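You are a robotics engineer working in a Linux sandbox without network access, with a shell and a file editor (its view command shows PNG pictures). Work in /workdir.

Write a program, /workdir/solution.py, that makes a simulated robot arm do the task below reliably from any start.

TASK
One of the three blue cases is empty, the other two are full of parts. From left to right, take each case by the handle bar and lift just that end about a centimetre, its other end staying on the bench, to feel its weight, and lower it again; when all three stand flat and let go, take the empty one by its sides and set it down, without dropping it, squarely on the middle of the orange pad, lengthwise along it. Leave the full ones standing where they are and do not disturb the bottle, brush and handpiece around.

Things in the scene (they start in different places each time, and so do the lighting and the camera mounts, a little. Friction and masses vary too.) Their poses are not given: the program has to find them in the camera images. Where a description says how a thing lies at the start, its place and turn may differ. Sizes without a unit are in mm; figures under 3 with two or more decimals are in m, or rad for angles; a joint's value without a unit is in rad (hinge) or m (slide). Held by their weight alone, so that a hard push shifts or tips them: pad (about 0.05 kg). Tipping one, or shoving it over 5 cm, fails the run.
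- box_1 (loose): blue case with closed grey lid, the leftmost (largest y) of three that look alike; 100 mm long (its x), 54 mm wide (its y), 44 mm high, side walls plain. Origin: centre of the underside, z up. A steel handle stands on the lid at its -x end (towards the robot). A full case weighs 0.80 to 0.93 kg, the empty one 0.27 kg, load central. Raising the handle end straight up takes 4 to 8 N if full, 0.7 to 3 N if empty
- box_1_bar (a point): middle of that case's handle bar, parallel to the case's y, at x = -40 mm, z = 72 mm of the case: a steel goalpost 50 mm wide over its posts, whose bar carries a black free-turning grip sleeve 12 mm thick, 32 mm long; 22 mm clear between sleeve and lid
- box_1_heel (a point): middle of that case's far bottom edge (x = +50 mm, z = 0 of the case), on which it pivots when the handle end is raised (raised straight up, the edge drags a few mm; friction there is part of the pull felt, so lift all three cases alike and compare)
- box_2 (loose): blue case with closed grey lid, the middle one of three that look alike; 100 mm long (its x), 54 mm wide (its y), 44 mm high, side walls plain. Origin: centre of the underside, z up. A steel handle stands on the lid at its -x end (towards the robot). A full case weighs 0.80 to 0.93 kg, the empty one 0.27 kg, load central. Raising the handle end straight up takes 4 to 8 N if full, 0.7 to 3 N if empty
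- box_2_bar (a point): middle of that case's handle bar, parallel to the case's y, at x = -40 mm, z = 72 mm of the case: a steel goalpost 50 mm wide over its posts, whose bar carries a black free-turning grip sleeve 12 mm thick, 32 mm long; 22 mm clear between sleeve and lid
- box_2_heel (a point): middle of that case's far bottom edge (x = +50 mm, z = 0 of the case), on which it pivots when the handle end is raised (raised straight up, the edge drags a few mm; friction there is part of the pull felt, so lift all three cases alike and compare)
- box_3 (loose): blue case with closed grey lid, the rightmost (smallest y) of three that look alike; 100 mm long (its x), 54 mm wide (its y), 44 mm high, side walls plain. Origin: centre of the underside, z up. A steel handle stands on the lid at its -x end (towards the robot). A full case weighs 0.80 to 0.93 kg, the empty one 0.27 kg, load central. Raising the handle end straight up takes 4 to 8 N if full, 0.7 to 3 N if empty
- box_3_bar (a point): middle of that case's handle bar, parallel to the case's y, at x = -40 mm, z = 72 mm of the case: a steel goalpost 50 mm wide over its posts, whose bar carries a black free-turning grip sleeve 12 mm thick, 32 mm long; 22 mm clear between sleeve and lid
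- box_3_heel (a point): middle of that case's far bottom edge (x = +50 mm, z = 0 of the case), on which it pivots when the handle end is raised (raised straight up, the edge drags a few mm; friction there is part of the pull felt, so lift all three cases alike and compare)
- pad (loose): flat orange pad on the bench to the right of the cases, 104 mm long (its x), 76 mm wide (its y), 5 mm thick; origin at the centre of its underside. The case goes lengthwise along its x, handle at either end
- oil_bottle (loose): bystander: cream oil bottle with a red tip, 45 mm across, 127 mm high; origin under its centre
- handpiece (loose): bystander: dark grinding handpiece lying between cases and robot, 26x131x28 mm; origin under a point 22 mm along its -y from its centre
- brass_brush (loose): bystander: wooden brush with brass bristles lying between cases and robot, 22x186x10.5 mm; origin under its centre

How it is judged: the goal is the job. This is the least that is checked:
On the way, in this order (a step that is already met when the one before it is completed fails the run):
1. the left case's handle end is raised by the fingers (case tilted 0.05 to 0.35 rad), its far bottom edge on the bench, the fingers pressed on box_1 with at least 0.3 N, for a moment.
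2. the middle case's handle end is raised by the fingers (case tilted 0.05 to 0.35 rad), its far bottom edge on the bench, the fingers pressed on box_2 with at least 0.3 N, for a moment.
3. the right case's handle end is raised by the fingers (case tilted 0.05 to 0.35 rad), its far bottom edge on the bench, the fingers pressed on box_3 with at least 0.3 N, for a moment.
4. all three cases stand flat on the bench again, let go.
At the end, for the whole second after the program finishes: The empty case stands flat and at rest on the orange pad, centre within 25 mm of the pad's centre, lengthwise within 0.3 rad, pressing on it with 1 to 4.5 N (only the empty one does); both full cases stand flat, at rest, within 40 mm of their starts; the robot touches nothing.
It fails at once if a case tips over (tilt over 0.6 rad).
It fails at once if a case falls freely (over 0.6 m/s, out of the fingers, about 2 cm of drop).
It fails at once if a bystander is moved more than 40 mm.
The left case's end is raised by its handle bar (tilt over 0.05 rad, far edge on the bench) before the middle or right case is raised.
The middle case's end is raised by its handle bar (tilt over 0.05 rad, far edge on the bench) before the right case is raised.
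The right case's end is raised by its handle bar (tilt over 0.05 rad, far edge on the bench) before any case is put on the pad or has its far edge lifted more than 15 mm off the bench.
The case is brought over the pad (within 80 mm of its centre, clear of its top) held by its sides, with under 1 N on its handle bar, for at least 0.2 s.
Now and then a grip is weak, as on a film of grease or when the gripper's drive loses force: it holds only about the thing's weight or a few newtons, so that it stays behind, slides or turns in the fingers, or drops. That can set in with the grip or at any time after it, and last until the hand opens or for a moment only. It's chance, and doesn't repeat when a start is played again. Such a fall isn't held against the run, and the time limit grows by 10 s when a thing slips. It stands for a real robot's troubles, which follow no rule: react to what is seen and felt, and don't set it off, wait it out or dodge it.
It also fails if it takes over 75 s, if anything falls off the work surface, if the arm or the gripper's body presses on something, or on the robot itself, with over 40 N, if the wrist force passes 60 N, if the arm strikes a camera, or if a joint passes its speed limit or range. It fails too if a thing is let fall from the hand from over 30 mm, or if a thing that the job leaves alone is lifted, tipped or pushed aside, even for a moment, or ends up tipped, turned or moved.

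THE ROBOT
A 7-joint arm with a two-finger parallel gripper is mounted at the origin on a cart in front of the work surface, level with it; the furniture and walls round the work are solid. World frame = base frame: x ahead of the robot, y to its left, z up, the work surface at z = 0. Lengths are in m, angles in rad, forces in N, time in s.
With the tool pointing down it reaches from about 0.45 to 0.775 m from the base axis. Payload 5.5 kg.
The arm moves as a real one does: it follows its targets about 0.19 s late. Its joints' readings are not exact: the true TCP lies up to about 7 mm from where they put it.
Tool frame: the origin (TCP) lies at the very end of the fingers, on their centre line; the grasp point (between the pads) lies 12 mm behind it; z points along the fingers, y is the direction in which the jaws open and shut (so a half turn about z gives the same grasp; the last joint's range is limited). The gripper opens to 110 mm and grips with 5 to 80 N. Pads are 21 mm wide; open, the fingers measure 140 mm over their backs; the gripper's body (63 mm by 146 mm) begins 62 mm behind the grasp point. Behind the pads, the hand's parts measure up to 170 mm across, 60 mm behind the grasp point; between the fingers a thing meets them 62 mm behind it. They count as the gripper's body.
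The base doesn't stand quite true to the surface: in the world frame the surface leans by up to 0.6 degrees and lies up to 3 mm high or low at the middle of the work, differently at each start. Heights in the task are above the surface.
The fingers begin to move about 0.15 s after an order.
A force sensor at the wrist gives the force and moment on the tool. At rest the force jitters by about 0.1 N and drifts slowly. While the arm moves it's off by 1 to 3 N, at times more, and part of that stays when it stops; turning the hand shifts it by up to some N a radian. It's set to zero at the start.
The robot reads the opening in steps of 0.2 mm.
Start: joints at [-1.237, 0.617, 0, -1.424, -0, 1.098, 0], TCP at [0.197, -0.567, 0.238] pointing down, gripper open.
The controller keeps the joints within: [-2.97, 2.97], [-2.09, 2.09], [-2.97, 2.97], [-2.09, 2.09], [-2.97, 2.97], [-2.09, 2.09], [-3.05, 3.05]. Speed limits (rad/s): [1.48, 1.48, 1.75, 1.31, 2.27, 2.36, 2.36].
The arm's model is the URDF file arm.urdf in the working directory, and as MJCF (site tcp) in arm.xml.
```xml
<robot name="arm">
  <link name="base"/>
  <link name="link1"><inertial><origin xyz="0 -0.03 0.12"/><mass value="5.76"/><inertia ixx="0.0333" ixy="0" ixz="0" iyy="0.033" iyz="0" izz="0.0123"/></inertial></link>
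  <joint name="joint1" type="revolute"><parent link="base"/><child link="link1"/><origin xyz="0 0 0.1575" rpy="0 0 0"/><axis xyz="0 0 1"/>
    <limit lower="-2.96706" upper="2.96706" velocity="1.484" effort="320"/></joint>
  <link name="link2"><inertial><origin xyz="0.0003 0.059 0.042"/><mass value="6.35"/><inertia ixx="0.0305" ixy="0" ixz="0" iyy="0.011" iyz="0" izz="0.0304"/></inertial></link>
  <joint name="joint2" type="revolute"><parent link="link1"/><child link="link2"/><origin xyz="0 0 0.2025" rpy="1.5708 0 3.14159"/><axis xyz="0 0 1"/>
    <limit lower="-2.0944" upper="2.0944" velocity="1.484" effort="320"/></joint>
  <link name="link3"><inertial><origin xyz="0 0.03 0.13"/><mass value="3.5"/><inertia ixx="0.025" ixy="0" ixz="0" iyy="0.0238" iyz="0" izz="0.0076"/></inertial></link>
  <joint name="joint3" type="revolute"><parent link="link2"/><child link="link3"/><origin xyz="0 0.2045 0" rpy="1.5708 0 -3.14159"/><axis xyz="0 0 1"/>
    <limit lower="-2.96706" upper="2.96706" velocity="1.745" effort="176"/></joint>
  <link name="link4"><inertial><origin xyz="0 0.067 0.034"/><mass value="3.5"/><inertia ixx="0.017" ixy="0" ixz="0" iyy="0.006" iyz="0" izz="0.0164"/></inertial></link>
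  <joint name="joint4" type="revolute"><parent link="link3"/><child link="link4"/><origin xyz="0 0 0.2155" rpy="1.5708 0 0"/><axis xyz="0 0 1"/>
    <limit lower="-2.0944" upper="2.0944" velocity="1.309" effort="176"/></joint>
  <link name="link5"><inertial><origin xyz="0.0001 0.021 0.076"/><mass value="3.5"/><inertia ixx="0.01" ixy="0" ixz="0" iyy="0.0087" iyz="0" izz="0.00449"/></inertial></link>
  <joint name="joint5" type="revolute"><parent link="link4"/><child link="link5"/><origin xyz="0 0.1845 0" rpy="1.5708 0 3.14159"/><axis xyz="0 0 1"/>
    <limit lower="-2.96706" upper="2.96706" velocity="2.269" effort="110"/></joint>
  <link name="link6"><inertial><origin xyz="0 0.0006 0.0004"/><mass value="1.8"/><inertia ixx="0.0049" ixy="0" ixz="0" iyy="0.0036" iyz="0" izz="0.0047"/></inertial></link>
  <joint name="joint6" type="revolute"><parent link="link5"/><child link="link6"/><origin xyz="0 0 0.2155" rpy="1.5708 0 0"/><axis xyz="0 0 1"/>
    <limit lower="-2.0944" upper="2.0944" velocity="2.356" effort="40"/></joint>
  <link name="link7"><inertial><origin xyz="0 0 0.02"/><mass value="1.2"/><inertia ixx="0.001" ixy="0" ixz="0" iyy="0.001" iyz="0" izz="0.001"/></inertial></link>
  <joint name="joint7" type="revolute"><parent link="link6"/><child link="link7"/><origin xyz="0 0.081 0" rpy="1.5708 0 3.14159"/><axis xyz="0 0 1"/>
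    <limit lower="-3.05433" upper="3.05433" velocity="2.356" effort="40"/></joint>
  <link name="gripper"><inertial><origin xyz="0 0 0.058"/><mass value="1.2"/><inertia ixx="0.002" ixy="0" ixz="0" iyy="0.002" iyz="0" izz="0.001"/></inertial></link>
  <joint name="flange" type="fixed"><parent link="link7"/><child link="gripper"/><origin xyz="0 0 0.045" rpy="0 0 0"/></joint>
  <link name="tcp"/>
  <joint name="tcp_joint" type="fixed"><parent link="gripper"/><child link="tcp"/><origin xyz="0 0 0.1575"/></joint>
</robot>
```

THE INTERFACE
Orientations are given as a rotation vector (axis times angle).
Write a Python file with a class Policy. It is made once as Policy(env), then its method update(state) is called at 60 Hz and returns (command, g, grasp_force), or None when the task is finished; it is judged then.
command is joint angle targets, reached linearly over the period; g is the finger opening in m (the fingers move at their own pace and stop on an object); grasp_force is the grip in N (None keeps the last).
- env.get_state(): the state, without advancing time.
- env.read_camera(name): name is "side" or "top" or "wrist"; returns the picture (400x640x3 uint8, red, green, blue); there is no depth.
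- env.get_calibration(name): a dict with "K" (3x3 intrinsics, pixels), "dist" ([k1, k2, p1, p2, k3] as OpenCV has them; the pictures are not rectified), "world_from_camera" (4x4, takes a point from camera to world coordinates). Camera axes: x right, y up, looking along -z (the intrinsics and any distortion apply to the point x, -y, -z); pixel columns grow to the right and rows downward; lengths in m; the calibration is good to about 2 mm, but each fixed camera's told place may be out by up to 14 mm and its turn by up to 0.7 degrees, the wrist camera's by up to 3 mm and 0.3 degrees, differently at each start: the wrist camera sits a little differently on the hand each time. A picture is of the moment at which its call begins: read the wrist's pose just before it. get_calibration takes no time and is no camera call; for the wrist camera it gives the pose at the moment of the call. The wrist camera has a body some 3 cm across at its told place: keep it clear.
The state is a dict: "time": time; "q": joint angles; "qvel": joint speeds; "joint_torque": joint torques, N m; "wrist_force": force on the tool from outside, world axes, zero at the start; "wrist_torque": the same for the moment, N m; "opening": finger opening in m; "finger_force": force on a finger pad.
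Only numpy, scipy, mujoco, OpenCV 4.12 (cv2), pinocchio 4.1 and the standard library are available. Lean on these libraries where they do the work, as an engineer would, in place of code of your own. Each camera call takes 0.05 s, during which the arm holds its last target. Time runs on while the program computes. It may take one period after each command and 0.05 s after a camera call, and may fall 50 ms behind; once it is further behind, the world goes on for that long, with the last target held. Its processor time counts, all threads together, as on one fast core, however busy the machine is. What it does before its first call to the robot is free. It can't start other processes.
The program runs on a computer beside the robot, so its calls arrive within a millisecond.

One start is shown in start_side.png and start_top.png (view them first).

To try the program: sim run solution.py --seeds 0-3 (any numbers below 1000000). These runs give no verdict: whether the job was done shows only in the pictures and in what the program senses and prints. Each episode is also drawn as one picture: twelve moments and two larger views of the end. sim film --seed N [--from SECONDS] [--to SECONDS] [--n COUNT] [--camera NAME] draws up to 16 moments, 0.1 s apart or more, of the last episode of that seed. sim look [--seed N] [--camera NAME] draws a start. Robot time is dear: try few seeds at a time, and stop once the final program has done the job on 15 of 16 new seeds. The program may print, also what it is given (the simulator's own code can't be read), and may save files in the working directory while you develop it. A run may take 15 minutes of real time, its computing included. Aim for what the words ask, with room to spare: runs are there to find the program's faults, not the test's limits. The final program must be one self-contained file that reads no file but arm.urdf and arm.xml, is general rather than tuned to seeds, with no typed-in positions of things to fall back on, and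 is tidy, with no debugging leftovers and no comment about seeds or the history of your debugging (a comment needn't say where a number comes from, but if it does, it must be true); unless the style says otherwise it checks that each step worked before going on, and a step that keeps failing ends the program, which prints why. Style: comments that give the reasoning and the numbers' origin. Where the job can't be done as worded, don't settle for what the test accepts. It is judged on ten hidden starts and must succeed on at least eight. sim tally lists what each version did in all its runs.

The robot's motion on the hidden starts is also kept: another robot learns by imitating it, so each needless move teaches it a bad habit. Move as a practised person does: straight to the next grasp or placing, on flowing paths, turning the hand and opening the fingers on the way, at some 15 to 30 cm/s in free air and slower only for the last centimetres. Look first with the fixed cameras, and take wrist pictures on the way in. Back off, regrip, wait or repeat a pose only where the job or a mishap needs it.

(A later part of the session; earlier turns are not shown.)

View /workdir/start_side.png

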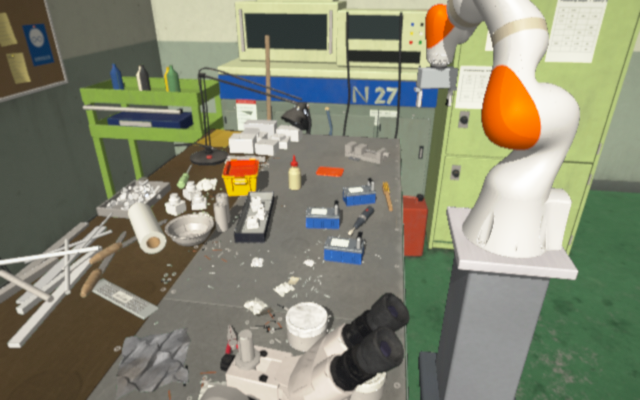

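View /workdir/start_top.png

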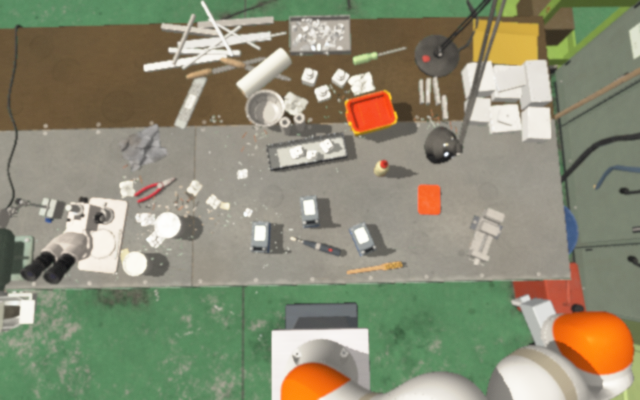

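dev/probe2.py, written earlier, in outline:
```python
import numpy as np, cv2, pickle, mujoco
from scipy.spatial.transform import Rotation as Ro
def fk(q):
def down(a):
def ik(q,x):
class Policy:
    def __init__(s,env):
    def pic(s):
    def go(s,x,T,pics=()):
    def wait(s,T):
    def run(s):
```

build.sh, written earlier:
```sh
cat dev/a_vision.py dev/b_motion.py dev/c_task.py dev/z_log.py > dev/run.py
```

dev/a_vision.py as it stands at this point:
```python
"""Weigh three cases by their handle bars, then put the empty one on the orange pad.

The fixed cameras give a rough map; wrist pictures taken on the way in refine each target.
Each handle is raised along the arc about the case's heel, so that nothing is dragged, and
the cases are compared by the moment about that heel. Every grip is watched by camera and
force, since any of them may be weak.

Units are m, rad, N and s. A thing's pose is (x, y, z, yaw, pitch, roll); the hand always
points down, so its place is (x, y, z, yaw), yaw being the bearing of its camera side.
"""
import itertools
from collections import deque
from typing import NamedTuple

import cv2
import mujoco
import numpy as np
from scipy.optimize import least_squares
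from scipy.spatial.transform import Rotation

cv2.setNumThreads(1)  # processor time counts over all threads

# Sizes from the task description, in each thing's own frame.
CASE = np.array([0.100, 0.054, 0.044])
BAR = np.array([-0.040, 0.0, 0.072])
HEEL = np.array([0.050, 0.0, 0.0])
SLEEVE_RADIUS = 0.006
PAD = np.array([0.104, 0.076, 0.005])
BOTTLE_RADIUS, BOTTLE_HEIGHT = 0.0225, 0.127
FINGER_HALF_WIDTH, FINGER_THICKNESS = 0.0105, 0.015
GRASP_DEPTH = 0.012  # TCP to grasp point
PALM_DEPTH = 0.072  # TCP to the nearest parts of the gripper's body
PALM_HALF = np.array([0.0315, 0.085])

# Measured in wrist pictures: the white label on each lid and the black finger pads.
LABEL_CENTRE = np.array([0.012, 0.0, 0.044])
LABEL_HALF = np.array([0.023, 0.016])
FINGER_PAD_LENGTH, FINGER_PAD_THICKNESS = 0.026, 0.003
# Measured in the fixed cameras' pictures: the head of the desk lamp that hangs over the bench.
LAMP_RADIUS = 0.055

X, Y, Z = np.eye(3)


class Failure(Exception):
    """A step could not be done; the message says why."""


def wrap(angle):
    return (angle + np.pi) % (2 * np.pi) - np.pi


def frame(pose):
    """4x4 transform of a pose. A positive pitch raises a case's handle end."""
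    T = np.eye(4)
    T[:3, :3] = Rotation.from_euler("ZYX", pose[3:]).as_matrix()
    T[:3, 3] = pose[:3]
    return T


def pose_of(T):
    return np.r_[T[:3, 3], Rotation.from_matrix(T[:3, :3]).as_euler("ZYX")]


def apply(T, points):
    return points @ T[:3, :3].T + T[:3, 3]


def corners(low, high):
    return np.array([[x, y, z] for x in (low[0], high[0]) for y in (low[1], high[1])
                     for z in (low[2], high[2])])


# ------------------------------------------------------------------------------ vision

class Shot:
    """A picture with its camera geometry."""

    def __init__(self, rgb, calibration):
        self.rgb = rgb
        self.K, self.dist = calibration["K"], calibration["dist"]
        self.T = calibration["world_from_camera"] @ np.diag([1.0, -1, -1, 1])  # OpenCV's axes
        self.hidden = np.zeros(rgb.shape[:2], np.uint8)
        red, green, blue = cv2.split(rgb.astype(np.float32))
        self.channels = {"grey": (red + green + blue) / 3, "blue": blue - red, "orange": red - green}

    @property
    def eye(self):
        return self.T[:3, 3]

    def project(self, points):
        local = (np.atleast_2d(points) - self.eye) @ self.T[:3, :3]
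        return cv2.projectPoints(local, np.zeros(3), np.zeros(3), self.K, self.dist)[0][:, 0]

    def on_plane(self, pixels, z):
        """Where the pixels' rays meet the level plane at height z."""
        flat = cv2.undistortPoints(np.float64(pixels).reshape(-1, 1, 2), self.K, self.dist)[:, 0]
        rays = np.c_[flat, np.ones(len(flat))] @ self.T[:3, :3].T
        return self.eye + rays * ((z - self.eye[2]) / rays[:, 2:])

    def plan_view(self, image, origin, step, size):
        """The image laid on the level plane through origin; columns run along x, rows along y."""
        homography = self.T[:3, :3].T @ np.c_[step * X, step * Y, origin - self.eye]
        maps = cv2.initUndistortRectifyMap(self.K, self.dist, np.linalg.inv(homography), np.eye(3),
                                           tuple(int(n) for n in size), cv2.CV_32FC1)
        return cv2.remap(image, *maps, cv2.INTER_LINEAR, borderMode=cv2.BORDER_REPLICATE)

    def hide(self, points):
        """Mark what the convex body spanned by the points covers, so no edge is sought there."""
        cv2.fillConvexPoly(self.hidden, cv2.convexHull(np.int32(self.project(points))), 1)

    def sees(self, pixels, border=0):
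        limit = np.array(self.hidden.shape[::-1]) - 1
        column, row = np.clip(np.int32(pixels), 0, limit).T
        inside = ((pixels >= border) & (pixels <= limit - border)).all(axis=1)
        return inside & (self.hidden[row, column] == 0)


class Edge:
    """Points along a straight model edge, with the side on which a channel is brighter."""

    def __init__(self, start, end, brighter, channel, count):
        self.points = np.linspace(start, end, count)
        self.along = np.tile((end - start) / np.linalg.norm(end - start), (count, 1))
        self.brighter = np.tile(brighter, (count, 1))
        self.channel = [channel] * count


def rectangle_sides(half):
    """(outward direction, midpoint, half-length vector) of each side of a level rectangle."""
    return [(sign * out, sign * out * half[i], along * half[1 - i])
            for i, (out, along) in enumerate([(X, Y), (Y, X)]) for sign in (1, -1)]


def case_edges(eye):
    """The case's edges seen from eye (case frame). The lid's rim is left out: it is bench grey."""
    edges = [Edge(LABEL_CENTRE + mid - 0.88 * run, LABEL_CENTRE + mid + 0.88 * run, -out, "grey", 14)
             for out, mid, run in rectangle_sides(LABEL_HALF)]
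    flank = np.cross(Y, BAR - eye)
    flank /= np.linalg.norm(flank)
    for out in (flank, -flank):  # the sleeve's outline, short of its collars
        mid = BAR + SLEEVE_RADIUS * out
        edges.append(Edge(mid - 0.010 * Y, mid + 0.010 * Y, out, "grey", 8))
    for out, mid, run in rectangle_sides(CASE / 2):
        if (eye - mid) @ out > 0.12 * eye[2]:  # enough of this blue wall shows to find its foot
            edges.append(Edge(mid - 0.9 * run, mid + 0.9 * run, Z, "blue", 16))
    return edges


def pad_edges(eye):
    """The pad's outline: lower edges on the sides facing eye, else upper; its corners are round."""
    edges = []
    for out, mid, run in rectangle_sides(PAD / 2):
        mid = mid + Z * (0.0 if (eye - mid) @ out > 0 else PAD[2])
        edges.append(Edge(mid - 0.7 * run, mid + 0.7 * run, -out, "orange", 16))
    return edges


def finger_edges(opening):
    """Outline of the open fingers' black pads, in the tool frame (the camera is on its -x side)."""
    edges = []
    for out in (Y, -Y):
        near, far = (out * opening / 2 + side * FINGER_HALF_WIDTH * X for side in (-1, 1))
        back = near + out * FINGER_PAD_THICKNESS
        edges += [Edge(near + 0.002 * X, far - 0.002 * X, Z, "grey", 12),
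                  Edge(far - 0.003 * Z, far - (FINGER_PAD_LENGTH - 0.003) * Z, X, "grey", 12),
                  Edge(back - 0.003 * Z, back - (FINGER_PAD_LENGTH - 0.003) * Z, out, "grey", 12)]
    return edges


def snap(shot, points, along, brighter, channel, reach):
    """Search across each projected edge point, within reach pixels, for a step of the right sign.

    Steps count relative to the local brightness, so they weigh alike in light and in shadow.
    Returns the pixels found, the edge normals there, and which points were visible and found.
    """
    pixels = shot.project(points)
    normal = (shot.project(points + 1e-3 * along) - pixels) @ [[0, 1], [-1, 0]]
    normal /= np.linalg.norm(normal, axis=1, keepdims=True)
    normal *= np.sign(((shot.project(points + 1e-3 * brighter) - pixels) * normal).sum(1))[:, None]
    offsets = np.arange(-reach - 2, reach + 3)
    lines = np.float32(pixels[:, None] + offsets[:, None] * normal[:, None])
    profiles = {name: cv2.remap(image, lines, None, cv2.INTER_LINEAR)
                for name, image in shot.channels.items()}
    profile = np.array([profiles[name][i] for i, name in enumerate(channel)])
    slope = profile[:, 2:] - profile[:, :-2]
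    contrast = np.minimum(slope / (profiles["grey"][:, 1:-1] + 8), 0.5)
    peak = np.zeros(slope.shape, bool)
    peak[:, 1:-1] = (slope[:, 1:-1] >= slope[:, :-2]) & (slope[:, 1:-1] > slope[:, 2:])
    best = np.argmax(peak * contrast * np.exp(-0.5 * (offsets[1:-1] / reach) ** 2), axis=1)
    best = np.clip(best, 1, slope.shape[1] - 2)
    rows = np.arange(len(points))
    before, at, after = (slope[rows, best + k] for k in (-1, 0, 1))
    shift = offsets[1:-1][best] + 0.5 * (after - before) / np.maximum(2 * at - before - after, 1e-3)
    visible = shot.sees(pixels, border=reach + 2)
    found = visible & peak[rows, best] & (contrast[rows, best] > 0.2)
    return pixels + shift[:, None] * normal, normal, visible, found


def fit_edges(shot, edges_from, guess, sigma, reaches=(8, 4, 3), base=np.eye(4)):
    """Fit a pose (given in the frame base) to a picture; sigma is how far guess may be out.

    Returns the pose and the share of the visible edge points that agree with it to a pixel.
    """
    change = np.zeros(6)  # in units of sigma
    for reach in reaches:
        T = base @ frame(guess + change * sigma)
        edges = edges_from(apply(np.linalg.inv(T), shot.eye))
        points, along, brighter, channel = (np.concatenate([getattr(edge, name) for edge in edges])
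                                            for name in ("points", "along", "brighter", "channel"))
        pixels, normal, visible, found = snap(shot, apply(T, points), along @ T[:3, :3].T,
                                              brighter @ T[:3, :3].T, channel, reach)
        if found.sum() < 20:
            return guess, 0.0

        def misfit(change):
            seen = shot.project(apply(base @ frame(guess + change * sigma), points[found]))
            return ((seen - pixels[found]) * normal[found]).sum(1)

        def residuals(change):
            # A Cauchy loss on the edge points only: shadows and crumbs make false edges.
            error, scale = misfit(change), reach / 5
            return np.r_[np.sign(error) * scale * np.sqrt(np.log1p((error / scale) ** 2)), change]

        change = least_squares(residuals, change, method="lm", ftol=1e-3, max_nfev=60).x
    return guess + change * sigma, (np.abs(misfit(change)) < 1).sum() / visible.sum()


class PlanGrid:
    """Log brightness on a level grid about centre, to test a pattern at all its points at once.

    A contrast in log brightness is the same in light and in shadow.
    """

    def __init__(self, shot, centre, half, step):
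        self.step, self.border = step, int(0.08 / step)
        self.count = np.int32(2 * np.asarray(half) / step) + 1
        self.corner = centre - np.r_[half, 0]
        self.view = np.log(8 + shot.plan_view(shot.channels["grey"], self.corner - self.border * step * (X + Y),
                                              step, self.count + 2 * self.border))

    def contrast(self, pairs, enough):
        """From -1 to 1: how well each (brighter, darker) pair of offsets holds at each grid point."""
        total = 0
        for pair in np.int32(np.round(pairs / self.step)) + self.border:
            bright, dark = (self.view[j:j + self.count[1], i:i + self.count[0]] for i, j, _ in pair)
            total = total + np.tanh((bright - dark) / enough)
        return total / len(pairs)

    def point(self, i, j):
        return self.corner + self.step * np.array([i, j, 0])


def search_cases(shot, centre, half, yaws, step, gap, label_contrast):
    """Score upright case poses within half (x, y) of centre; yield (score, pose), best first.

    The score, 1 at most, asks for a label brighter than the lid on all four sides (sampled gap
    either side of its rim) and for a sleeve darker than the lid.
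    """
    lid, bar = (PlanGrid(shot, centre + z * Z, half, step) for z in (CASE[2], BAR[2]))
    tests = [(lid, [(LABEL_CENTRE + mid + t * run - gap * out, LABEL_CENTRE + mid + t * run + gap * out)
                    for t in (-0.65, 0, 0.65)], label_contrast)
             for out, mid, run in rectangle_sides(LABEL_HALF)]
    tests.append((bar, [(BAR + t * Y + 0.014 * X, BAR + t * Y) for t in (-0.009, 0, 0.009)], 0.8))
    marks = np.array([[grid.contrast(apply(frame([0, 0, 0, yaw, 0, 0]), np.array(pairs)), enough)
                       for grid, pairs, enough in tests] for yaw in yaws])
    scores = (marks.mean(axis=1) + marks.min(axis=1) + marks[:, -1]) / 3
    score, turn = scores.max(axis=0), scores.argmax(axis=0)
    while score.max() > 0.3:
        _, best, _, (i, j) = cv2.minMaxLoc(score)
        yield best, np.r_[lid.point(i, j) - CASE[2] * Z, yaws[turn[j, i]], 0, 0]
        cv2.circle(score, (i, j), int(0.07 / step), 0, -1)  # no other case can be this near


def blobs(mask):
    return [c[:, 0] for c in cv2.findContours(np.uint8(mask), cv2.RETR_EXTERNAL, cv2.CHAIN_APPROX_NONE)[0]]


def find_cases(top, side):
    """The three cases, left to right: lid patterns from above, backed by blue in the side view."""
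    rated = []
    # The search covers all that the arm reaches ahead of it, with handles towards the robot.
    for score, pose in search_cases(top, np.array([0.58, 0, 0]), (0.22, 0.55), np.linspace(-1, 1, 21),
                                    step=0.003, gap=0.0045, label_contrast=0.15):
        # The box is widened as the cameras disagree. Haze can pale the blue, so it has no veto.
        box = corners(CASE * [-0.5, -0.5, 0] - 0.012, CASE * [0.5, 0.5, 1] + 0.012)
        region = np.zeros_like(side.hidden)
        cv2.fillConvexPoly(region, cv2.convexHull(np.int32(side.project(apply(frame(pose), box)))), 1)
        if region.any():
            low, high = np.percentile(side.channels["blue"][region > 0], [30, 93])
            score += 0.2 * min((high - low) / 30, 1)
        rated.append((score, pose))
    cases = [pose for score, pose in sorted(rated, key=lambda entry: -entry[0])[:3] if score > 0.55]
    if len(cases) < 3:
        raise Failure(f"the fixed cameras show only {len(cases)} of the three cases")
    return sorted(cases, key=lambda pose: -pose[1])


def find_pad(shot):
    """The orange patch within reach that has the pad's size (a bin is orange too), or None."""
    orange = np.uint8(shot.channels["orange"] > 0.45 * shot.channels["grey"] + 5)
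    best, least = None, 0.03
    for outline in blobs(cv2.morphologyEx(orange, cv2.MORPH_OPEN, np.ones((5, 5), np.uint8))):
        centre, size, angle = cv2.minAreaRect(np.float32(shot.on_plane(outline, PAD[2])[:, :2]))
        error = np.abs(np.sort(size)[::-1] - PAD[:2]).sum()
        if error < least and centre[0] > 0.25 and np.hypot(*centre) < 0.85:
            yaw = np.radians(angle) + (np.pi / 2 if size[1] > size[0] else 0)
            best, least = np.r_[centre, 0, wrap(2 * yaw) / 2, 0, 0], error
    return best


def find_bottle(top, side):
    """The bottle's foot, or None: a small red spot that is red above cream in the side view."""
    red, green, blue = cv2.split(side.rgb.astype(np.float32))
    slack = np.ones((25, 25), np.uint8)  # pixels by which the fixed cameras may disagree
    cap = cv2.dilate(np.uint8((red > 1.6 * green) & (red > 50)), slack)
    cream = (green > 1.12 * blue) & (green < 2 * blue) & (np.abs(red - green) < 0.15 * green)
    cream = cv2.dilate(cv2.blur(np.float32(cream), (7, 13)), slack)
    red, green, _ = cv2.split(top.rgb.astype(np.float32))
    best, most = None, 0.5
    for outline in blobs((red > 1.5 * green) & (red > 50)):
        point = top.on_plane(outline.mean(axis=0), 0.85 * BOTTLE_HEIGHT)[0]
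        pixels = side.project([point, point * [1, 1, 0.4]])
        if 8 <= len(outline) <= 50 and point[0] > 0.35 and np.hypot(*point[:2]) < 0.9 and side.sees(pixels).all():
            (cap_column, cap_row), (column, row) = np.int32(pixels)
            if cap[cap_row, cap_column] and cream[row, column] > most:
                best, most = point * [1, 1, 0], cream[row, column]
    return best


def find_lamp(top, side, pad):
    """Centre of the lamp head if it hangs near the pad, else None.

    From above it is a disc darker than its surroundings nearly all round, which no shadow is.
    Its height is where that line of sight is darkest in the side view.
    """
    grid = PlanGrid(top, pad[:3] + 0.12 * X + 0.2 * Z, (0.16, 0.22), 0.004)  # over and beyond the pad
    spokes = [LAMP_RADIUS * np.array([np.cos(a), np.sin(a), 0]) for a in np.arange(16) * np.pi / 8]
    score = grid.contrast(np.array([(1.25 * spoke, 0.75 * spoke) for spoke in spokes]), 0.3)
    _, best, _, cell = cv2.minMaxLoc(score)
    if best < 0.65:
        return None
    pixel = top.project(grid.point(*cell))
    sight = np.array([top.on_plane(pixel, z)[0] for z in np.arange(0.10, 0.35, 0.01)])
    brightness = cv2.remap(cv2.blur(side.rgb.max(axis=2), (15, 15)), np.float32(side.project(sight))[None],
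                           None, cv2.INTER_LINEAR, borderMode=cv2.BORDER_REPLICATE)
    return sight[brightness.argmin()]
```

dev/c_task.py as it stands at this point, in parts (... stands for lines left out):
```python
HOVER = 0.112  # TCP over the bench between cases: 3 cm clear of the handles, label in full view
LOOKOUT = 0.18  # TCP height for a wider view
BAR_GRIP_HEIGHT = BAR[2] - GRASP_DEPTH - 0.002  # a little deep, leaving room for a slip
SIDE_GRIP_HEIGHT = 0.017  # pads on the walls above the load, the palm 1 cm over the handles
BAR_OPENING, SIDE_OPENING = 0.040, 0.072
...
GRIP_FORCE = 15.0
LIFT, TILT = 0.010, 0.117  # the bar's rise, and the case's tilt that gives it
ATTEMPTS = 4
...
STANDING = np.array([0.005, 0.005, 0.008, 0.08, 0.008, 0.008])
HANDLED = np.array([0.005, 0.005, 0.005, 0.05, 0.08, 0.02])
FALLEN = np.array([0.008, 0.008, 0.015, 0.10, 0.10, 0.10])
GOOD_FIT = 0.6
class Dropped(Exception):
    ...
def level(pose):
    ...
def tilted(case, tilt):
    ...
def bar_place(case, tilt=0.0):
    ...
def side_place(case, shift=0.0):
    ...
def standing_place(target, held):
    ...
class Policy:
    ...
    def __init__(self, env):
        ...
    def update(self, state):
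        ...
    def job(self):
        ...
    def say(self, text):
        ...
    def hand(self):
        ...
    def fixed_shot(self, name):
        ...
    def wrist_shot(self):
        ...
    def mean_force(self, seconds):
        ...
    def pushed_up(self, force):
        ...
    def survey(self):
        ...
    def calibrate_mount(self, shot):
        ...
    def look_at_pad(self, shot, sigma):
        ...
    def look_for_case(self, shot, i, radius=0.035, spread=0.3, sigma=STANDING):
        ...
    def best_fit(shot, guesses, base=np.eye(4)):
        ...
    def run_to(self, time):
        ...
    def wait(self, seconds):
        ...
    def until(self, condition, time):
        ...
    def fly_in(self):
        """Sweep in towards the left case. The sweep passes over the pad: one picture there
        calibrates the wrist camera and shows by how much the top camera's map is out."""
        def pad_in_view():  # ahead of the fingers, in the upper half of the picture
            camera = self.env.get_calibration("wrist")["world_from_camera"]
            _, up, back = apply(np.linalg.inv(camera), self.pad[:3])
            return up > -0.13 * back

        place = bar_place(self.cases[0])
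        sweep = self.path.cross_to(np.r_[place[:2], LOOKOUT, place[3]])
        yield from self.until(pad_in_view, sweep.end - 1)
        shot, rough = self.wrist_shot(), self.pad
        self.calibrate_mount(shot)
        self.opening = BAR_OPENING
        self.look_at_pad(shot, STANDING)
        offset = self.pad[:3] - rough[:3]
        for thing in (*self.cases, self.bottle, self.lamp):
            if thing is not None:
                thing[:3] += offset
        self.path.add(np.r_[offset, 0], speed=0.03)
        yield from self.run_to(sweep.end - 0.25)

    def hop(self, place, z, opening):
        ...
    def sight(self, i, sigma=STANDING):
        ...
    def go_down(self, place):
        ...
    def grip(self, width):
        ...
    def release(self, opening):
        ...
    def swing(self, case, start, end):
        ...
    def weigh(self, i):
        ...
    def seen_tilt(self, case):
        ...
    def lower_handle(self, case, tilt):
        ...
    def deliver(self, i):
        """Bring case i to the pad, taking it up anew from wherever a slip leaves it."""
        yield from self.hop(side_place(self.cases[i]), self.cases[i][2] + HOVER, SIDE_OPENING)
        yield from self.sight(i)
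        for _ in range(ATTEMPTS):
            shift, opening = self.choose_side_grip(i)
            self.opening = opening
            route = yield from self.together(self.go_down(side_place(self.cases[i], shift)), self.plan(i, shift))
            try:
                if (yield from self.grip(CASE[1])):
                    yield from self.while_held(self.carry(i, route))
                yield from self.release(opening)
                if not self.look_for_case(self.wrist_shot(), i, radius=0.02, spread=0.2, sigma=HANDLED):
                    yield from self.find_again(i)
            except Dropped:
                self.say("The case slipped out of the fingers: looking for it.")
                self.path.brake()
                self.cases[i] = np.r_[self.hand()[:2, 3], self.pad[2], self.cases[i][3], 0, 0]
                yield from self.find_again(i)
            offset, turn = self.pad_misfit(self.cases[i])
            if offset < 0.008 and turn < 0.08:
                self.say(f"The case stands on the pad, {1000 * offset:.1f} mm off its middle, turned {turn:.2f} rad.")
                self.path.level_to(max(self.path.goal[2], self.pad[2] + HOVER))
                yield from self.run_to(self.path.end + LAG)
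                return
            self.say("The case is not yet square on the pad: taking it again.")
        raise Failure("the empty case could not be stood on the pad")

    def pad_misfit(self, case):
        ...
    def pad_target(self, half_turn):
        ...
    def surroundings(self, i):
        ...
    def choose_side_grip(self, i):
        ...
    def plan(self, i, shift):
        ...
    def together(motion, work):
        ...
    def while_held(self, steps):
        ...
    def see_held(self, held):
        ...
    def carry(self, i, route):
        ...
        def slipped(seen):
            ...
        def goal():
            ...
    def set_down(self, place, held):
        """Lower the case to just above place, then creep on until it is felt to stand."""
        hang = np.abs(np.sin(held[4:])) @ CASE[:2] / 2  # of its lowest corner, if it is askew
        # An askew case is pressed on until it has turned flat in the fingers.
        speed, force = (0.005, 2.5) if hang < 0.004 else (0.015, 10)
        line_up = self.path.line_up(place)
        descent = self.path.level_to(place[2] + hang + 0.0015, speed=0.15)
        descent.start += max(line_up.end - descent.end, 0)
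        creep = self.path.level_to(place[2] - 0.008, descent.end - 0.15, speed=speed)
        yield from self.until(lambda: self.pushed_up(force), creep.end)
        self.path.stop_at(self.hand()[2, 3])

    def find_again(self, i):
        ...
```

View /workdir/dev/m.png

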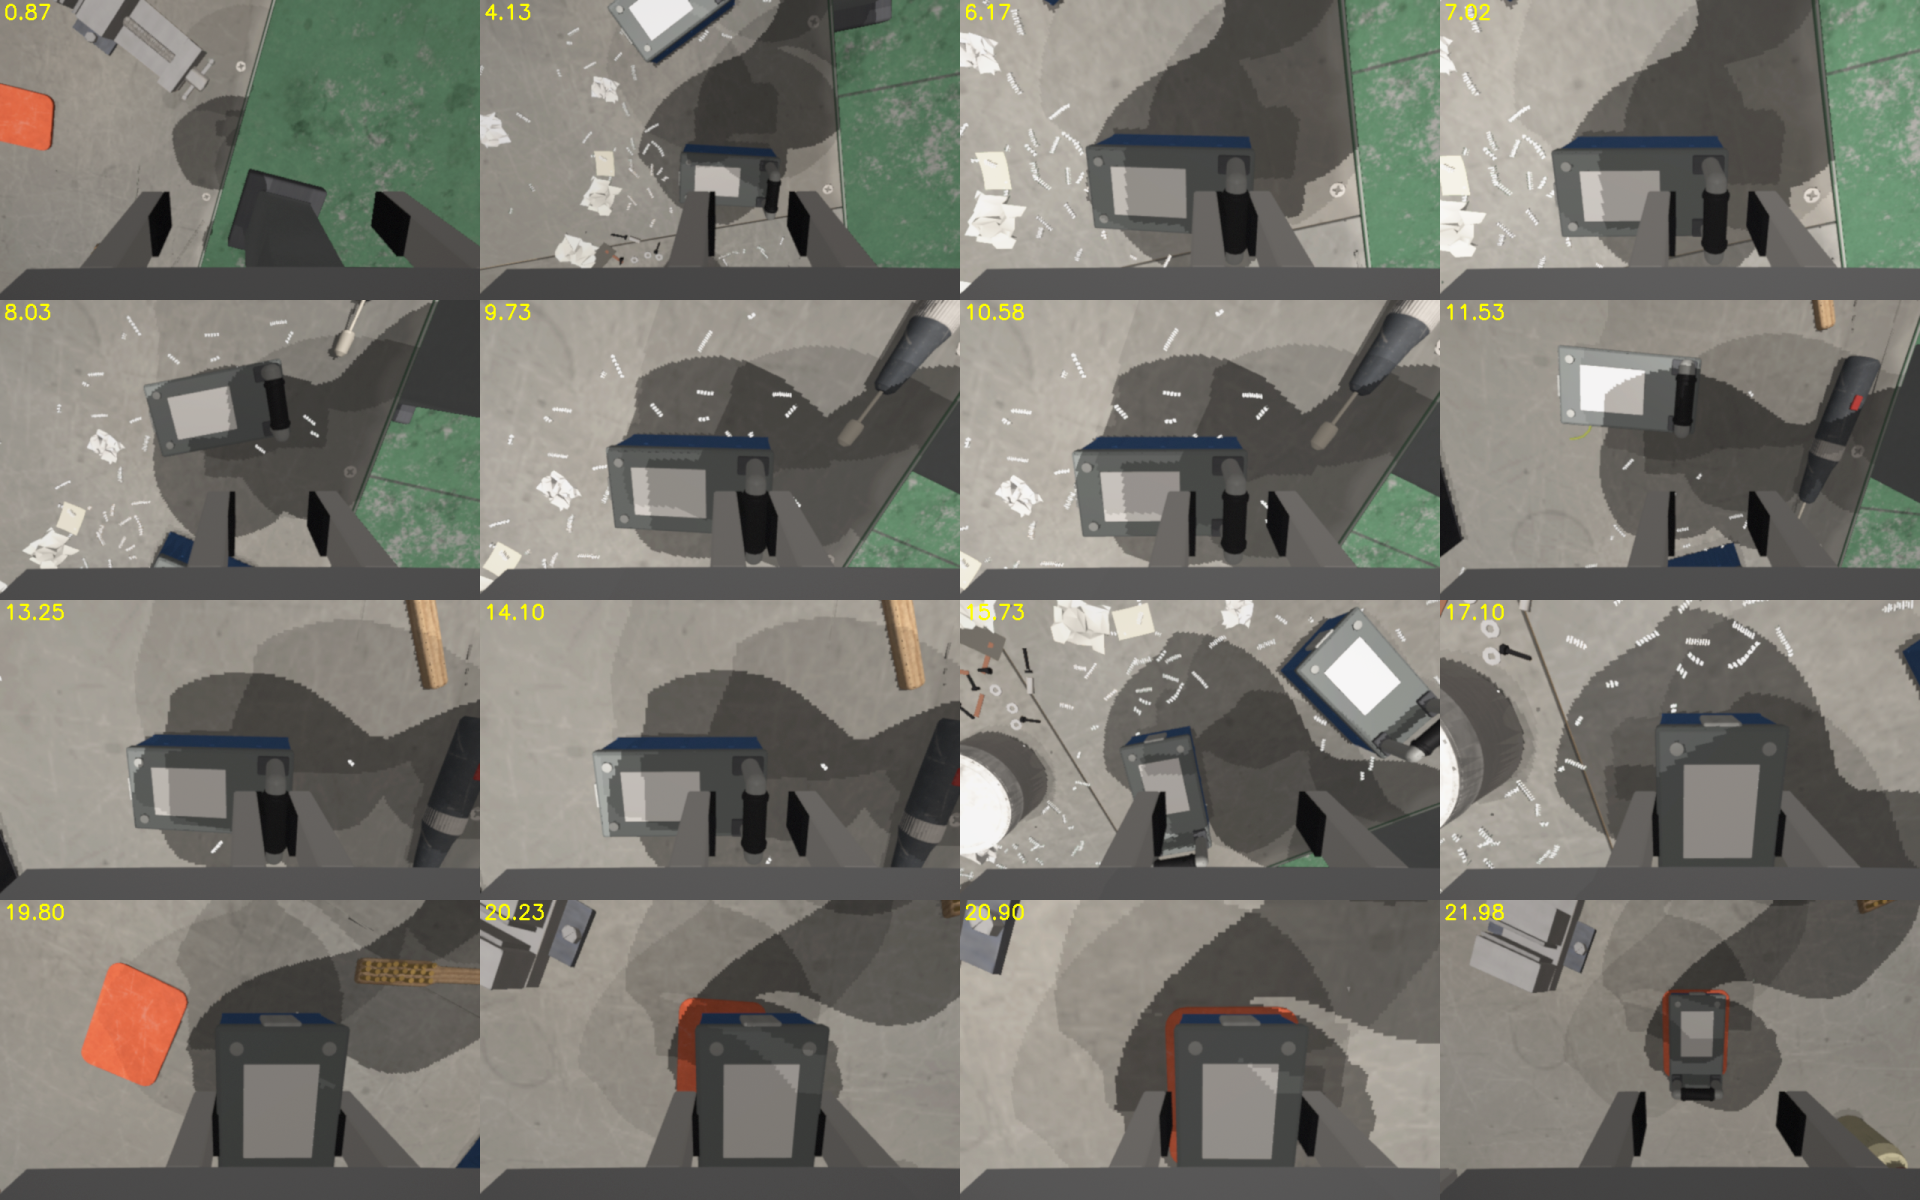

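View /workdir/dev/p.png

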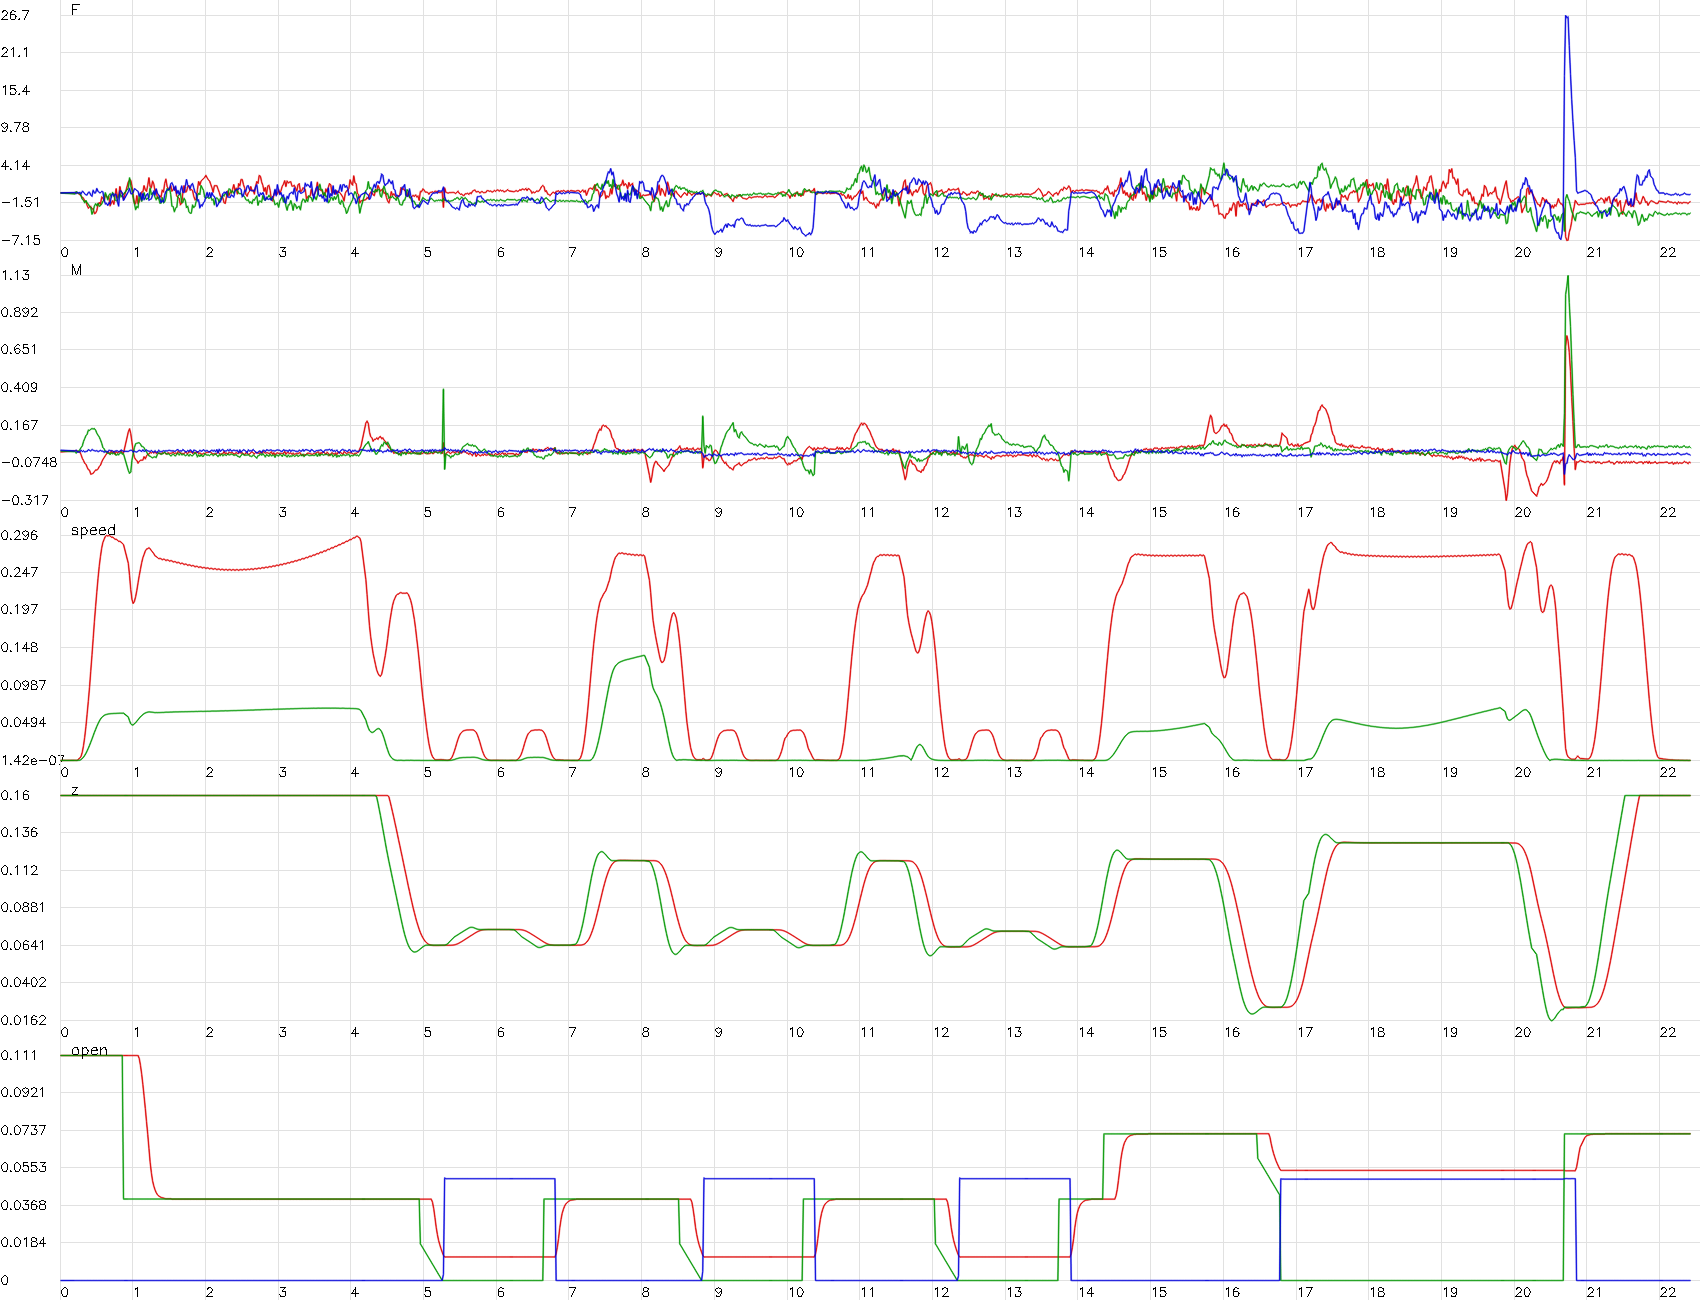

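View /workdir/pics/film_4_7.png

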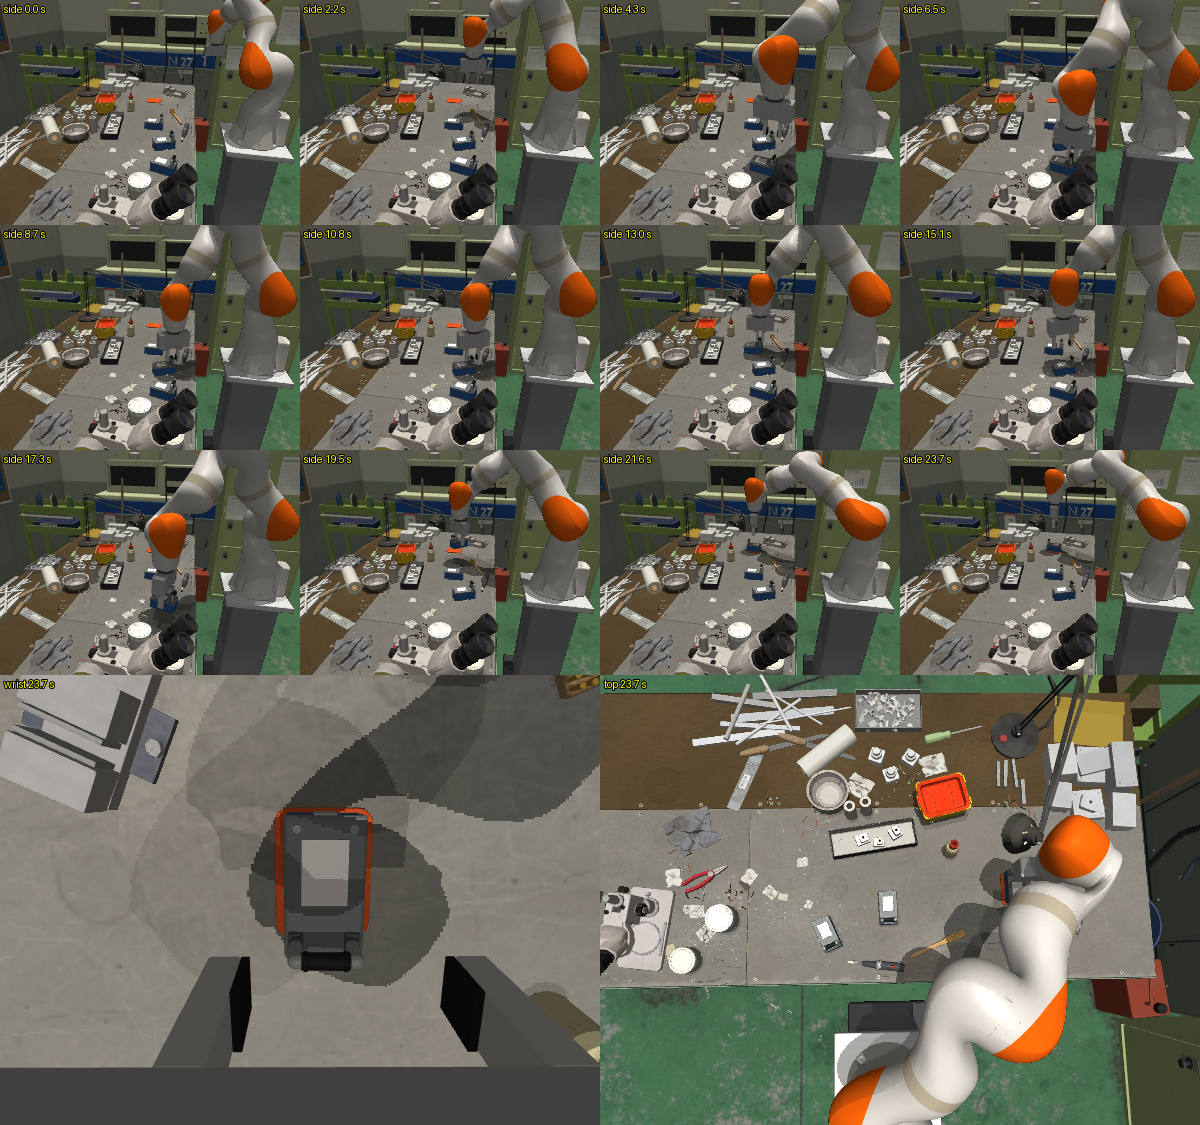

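```bash
cd /workdir; cat > dev/t8.py <<'E'
import sys,glob,pickle; sys.path.insert(0,'dev')
from a_vision import *
from probe2 import fk
np.set_printoptions(precision=4,suppress=True,linewidth=200)
out=[]
for n,t,me in ((0,1.98,[.0012,-.0006,.0005]),(0,20.42,[.0012,-.0006,.0005]),(1,19.8,[-.0004,.0011,.0003])):
    l,p=pickle.load(open(glob.glob(f'dev/logs/{n}_*pkl')[0],'rb'))
    _,st,c,im=min(p,key=lambda x:abs(x[1]['time']-t));sh=Shot(im,c);sh.T[:3,3]-=fk(st['q'])[1]@me
    g=find_pad(sh) if t!=20.42 else np.array([.517,-.275,.004,-.137,0,0])
    pose,s=fit_edges(sh,pad_edges,g,np.array([.005,.005,.05,.08,.001,.001]));print(pose,s)
    T=frame(pose);E=pad_edges(apply(np.linalg.inv(T),sh.eye))
    for e in E:
        P=apply(T,e.points);px,nm,v,f=snap(sh,P,e.along@T[:3,:3].T,e.brighter@T[:3,:3].T,e.channel,3);print('  ',e.points.mean(0),((px-sh.project(P))*nm).sum(1)[f].mean().round(2) if f.any() else None)
    u=np.int32(sh.project(pose[:3])[0]);x0,y0=min(max(u[0]-100,0),440),max(u[1]-100,0)
    cr=cv2.resize(im[y0:y0+200,x0:x0+200,::-1],None,fx=3,fy=3,interpolation=cv2.INTER_CUBIC)
    for e in E:
        for q in sh.project(apply(T,e.points))[::3]: cv2.circle(cr,tuple(np.int32((q-[x0,y0]+.33)*3)),1,(0,255,0),-1)
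    out.append(cr)
cv2.imwrite('dev/m.png',np.hstack(out))
E
python3 dev/t8.py
```

View /workdir/dev/m.png

```text
[ 0.5172 -0.2753  0.0041 -0.1365 -0.      0.    ] 1.0
   [0.052 0.    0.005] -0.01
   [-0.052  0.     0.   ] -0.01
   [-0.     0.038  0.005] 0.02
   [-0.    -0.038  0.005] 0.01
[ 0.5152 -0.2759  0.0009 -0.1426  0.      0.0002] 0.9666666666666667
   [0.052 0.    0.   ] -0.14
   [-0.052  0.     0.005] -0.01
   [-0.     0.038  0.   ] 0.24
   [-0.    -0.038  0.005] 0.32
[ 0.5927 -0.4067 -0.0003  0.017  -0.0001  0.0001] 1.0
   [0.052 0.    0.005] -0.18
   [-0.052  0.     0.   ] -0.15
   [-0.     0.038  0.   ] 0.25
   [-0.    -0.038  0.005] 0.19
```

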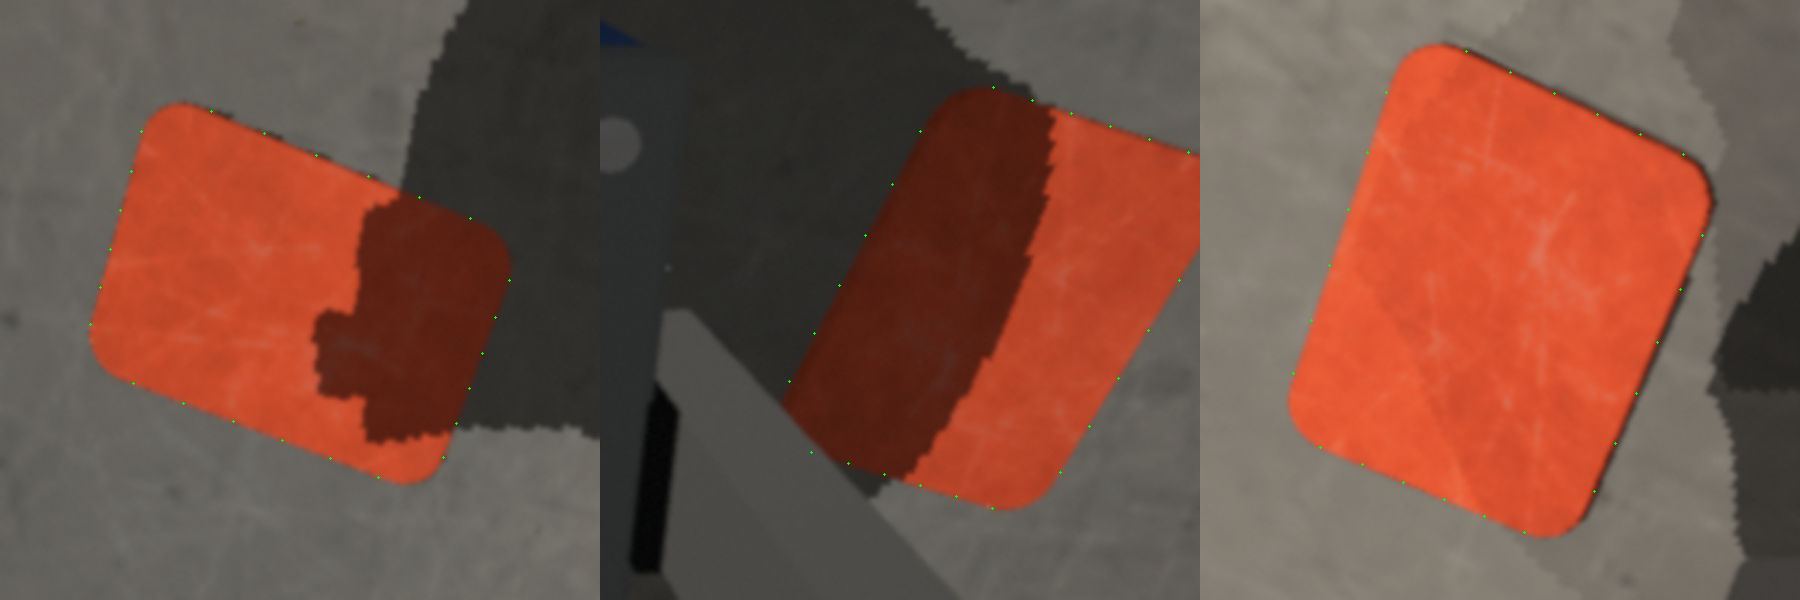

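```bash
cd /workdir; python3 - <<'E'
s=open('dev/a_vision.py').read()
a=s.index('def pad_edges');b=s.index('def finger_edges')
s=s[:a]+'''def pad_edges(eye):
    """The pad's outline from eye (pad frame), short of its round corners.

    On each side the line of sight grazes a rounded edge: the lower if that side faces the eye.
    """
    edges = []
    for out, mid, run in rectangle_sides(PAD / 2):
        height = PAD_EDGE_RADIUS if (eye - mid) @ out > 0 else PAD[2] - PAD_EDGE_RADIUS
        axis = mid - PAD_EDGE_RADIUS * out + height * Z
        normal = np.cross(run, axis - eye)
        mid = axis + PAD_EDGE_RADIUS * np.sign(normal @ out) * normal / np.linalg.norm(normal)
        edges.append(Edge(mid - 0.7 * run, mid + 0.7 * run, -out, "orange", 16))
    return edges


'''+s[b:]
s=s.replace("# Measured in wrist pictures: the white label on each lid and the black finger pads.","# Measured in wrist pictures: the white label on each lid, the black finger pads, and the\n# rounding of the orange pad's edges.").replace("0.026, 0.003\n","0.026, 0.003\nPAD_EDGE_RADIUS = 0.0015\n")
open('dev/a_vision.py','w').write(s)
s=open('dev/c_task.py').read()
a=s.index('        def pad_in_view');b=s.index('        shot, rough = ')
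s=s[:a]+'''        def pad_off_centre():  # from a spot in the picture that is well clear of the fingers
            camera = self.env.get_calibration("wrist")["world_from_camera"]
            right, up, back = apply(np.linalg.inv(camera), self.pad[:3])
            return np.hypot(right / back, up / back + 0.1)

        place = bar_place(self.cases[0])
        sweep = self.path.cross_to(np.r_[place[:2], LOOKOUT, place[3]])
        least = np.inf
        while (off_centre := pad_off_centre()) < least + 0.003 and self.path.clock < sweep.end - 1:
            least = min(least, off_centre)
            yield
'''+s[b:]
s=s.replace('''                if not self.look_for_case(self.wrist_shot(), i, radius=0.02, spread=0.2, sigma=HANDLED):
                    yield from self.find_again(i)
''','''                standing = self.best_fit(self.wrist_shot(), [self.cases[i]])
                if standing is None:
                    yield from self.find_again(i)
                else:
                    self.cases[i] = standing
''').replace("speed, force = (0.005, 2.5)","speed, force = (0.006, 2.5)").replace("hang + 0.0015","hang + 0.0025")
open('dev/c_task.py','w').write(s)
E
python3 dev/t8.py; sh dev/build.sh; sim run dev/run.py --seeds 103,115,139,106
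```

```text
[ 0.5172 -0.2753  0.0054 -0.1366 -0.      0.    ] 1.0
   [0.0519 0.     0.004 ] -0.01
   [-0.052   0.      0.0015] -0.01
   [-0.      0.038   0.0038] 0.01
   [-0.     -0.038   0.0035] 0.01
[ 0.5157 -0.2738  0.0036 -0.1385 -0.     -0.0001] 0.9666666666666667
   [0.052  0.     0.0015] 0.06
   [-0.0519  0.      0.0041] 0.2
   [-0.      0.0377  0.0006] -0.1
   [-0.     -0.0376  0.0045] -0.12
[ 0.5921 -0.4063  0.0019  0.0175 -0.0001  0.0001] 1.0
   [0.0518 0.     0.0042] -0.16
   [-0.052   0.      0.0013] -0.13
   [-0.      0.038   0.0013] 0.2
   [-0.     -0.0379  0.0041] 0.17
seed 103: ran (22.67 s, 0.07 s of it while the program computed)
  peaks (forces smoothed over 0.04 s; joint_speed as a share of its limit): {'wrist_N': 6.64, 'joint_speed': 0.75}
  printed:
    13.9 s: Pulls [2.1 5.1 5.2] N: case 1 is the empty one.
    16.41 ROUTE Route(half_turn=True, height=0.15, bow=-0.05, wait=0.35) 0 0.064 lamp [ 0.7061 -0.3574  0.21  ] bottle [ 0.7042 -0.2     0.    ]
    20.36 TOUCH mm 1.7894
    20.5 s: The case stands on the pad, 0.8 mm off its middle, turned 0.01 rad.
    log /workdir/dev/logs/4_2995.pkl
seed 115: ran (22.78 s, 0.08 s of it while the program computed)
  peaks (forces smoothed over 0.04 s; joint_speed as a share of its limit): {'wrist_N': 5.96, 'joint_speed': 0.6}
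  printed:
    14.0 s: Pulls [2.  5.  4.8] N: case 1 is the empty one.
    16.18 ROUTE Route(half_turn=False, height=0.105, bow=0, wait=0.35) 0 0.072 lamp [ 0.7024 -0.3901  0.2   ] bottle [ 0.7058 -0.1759  0.    ]
    20.43 TOUCH mm 1.2614
    20.6 s: The case stands on the pad, 1.3 mm off its middle, turned 0.01 rad.
    log /workdir/dev/logs/3_2997.pkl
seed 139: ran (22.0 s, 0.08 s of it while the program computed)
  peaks (forces smoothed over 0.04 s; joint_speed as a share of its limit): {'wrist_N': 10.3, 'joint_speed': 0.44}
  printed:
    13.8 s: Pulls [1.1 5.2 5.4] N: case 1 is the empty one.
    15.55 ROUTE Route(half_turn=False, height=0.105, bow=0, wait=0.35) 0 0.072 lamp None bottle [ 0.6886 -0.136   0.0038]
    19.65 TOUCH mm 0.791
    19.9 s: The case stands on the pad, 0.6 mm off its middle, turned 0.00 rad.
    log /workdir/dev/logs/2_3001.pkl
seed 106: ran (23.4 s, 0.08 s of it while the program computed)
  peaks (forces smoothed over 0.04 s; joint_speed as a share of its limit): {'wrist_N': 12.82, 'joint_speed': 0.72}
  printed:
    13.5 s: Pulls [5.2 5.5 2.2] N: case 3 is the empty one.
    14.80 ROUTE Route(half_turn=False, height=0.045, bow=0, wait=0.35) 0 0.072 lamp [ 0.7101 -0.3804  0.2113] bottle [ 0.711  -0.1636  0.0013]
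    16.1 s: The grip is weak: putting the case back.
    17.58 TOUCH mm 0.3825
    17.8 s: The case is not yet square on the pad: taking it again.
    17.87 ROUTE Route(half_turn=False, height=0.045, bow=0, wait=0.35) 0 0.072 lamp [ 0.7101 -0.3804  0.2113] bottle [ 0.711  -0.1636  0.0013]
    21.05 TOUCH mm 0.2169
    21.3 s: The case stands on the pad, 0.4 mm off its middle, turned 0.01 rad.
    log /workdir/dev/logs/5_2996.pkl
seed 103 drawn, picture: /workdir/pics/film_8_103.png
seed 106 drawn, picture: /workdir/pics/film_8_106.png
seed 115 drawn, picture: /workdir/pics/film_8_115.png
seed 139 drawn, picture: /workdir/pics/film_8_139.png
4 run
```

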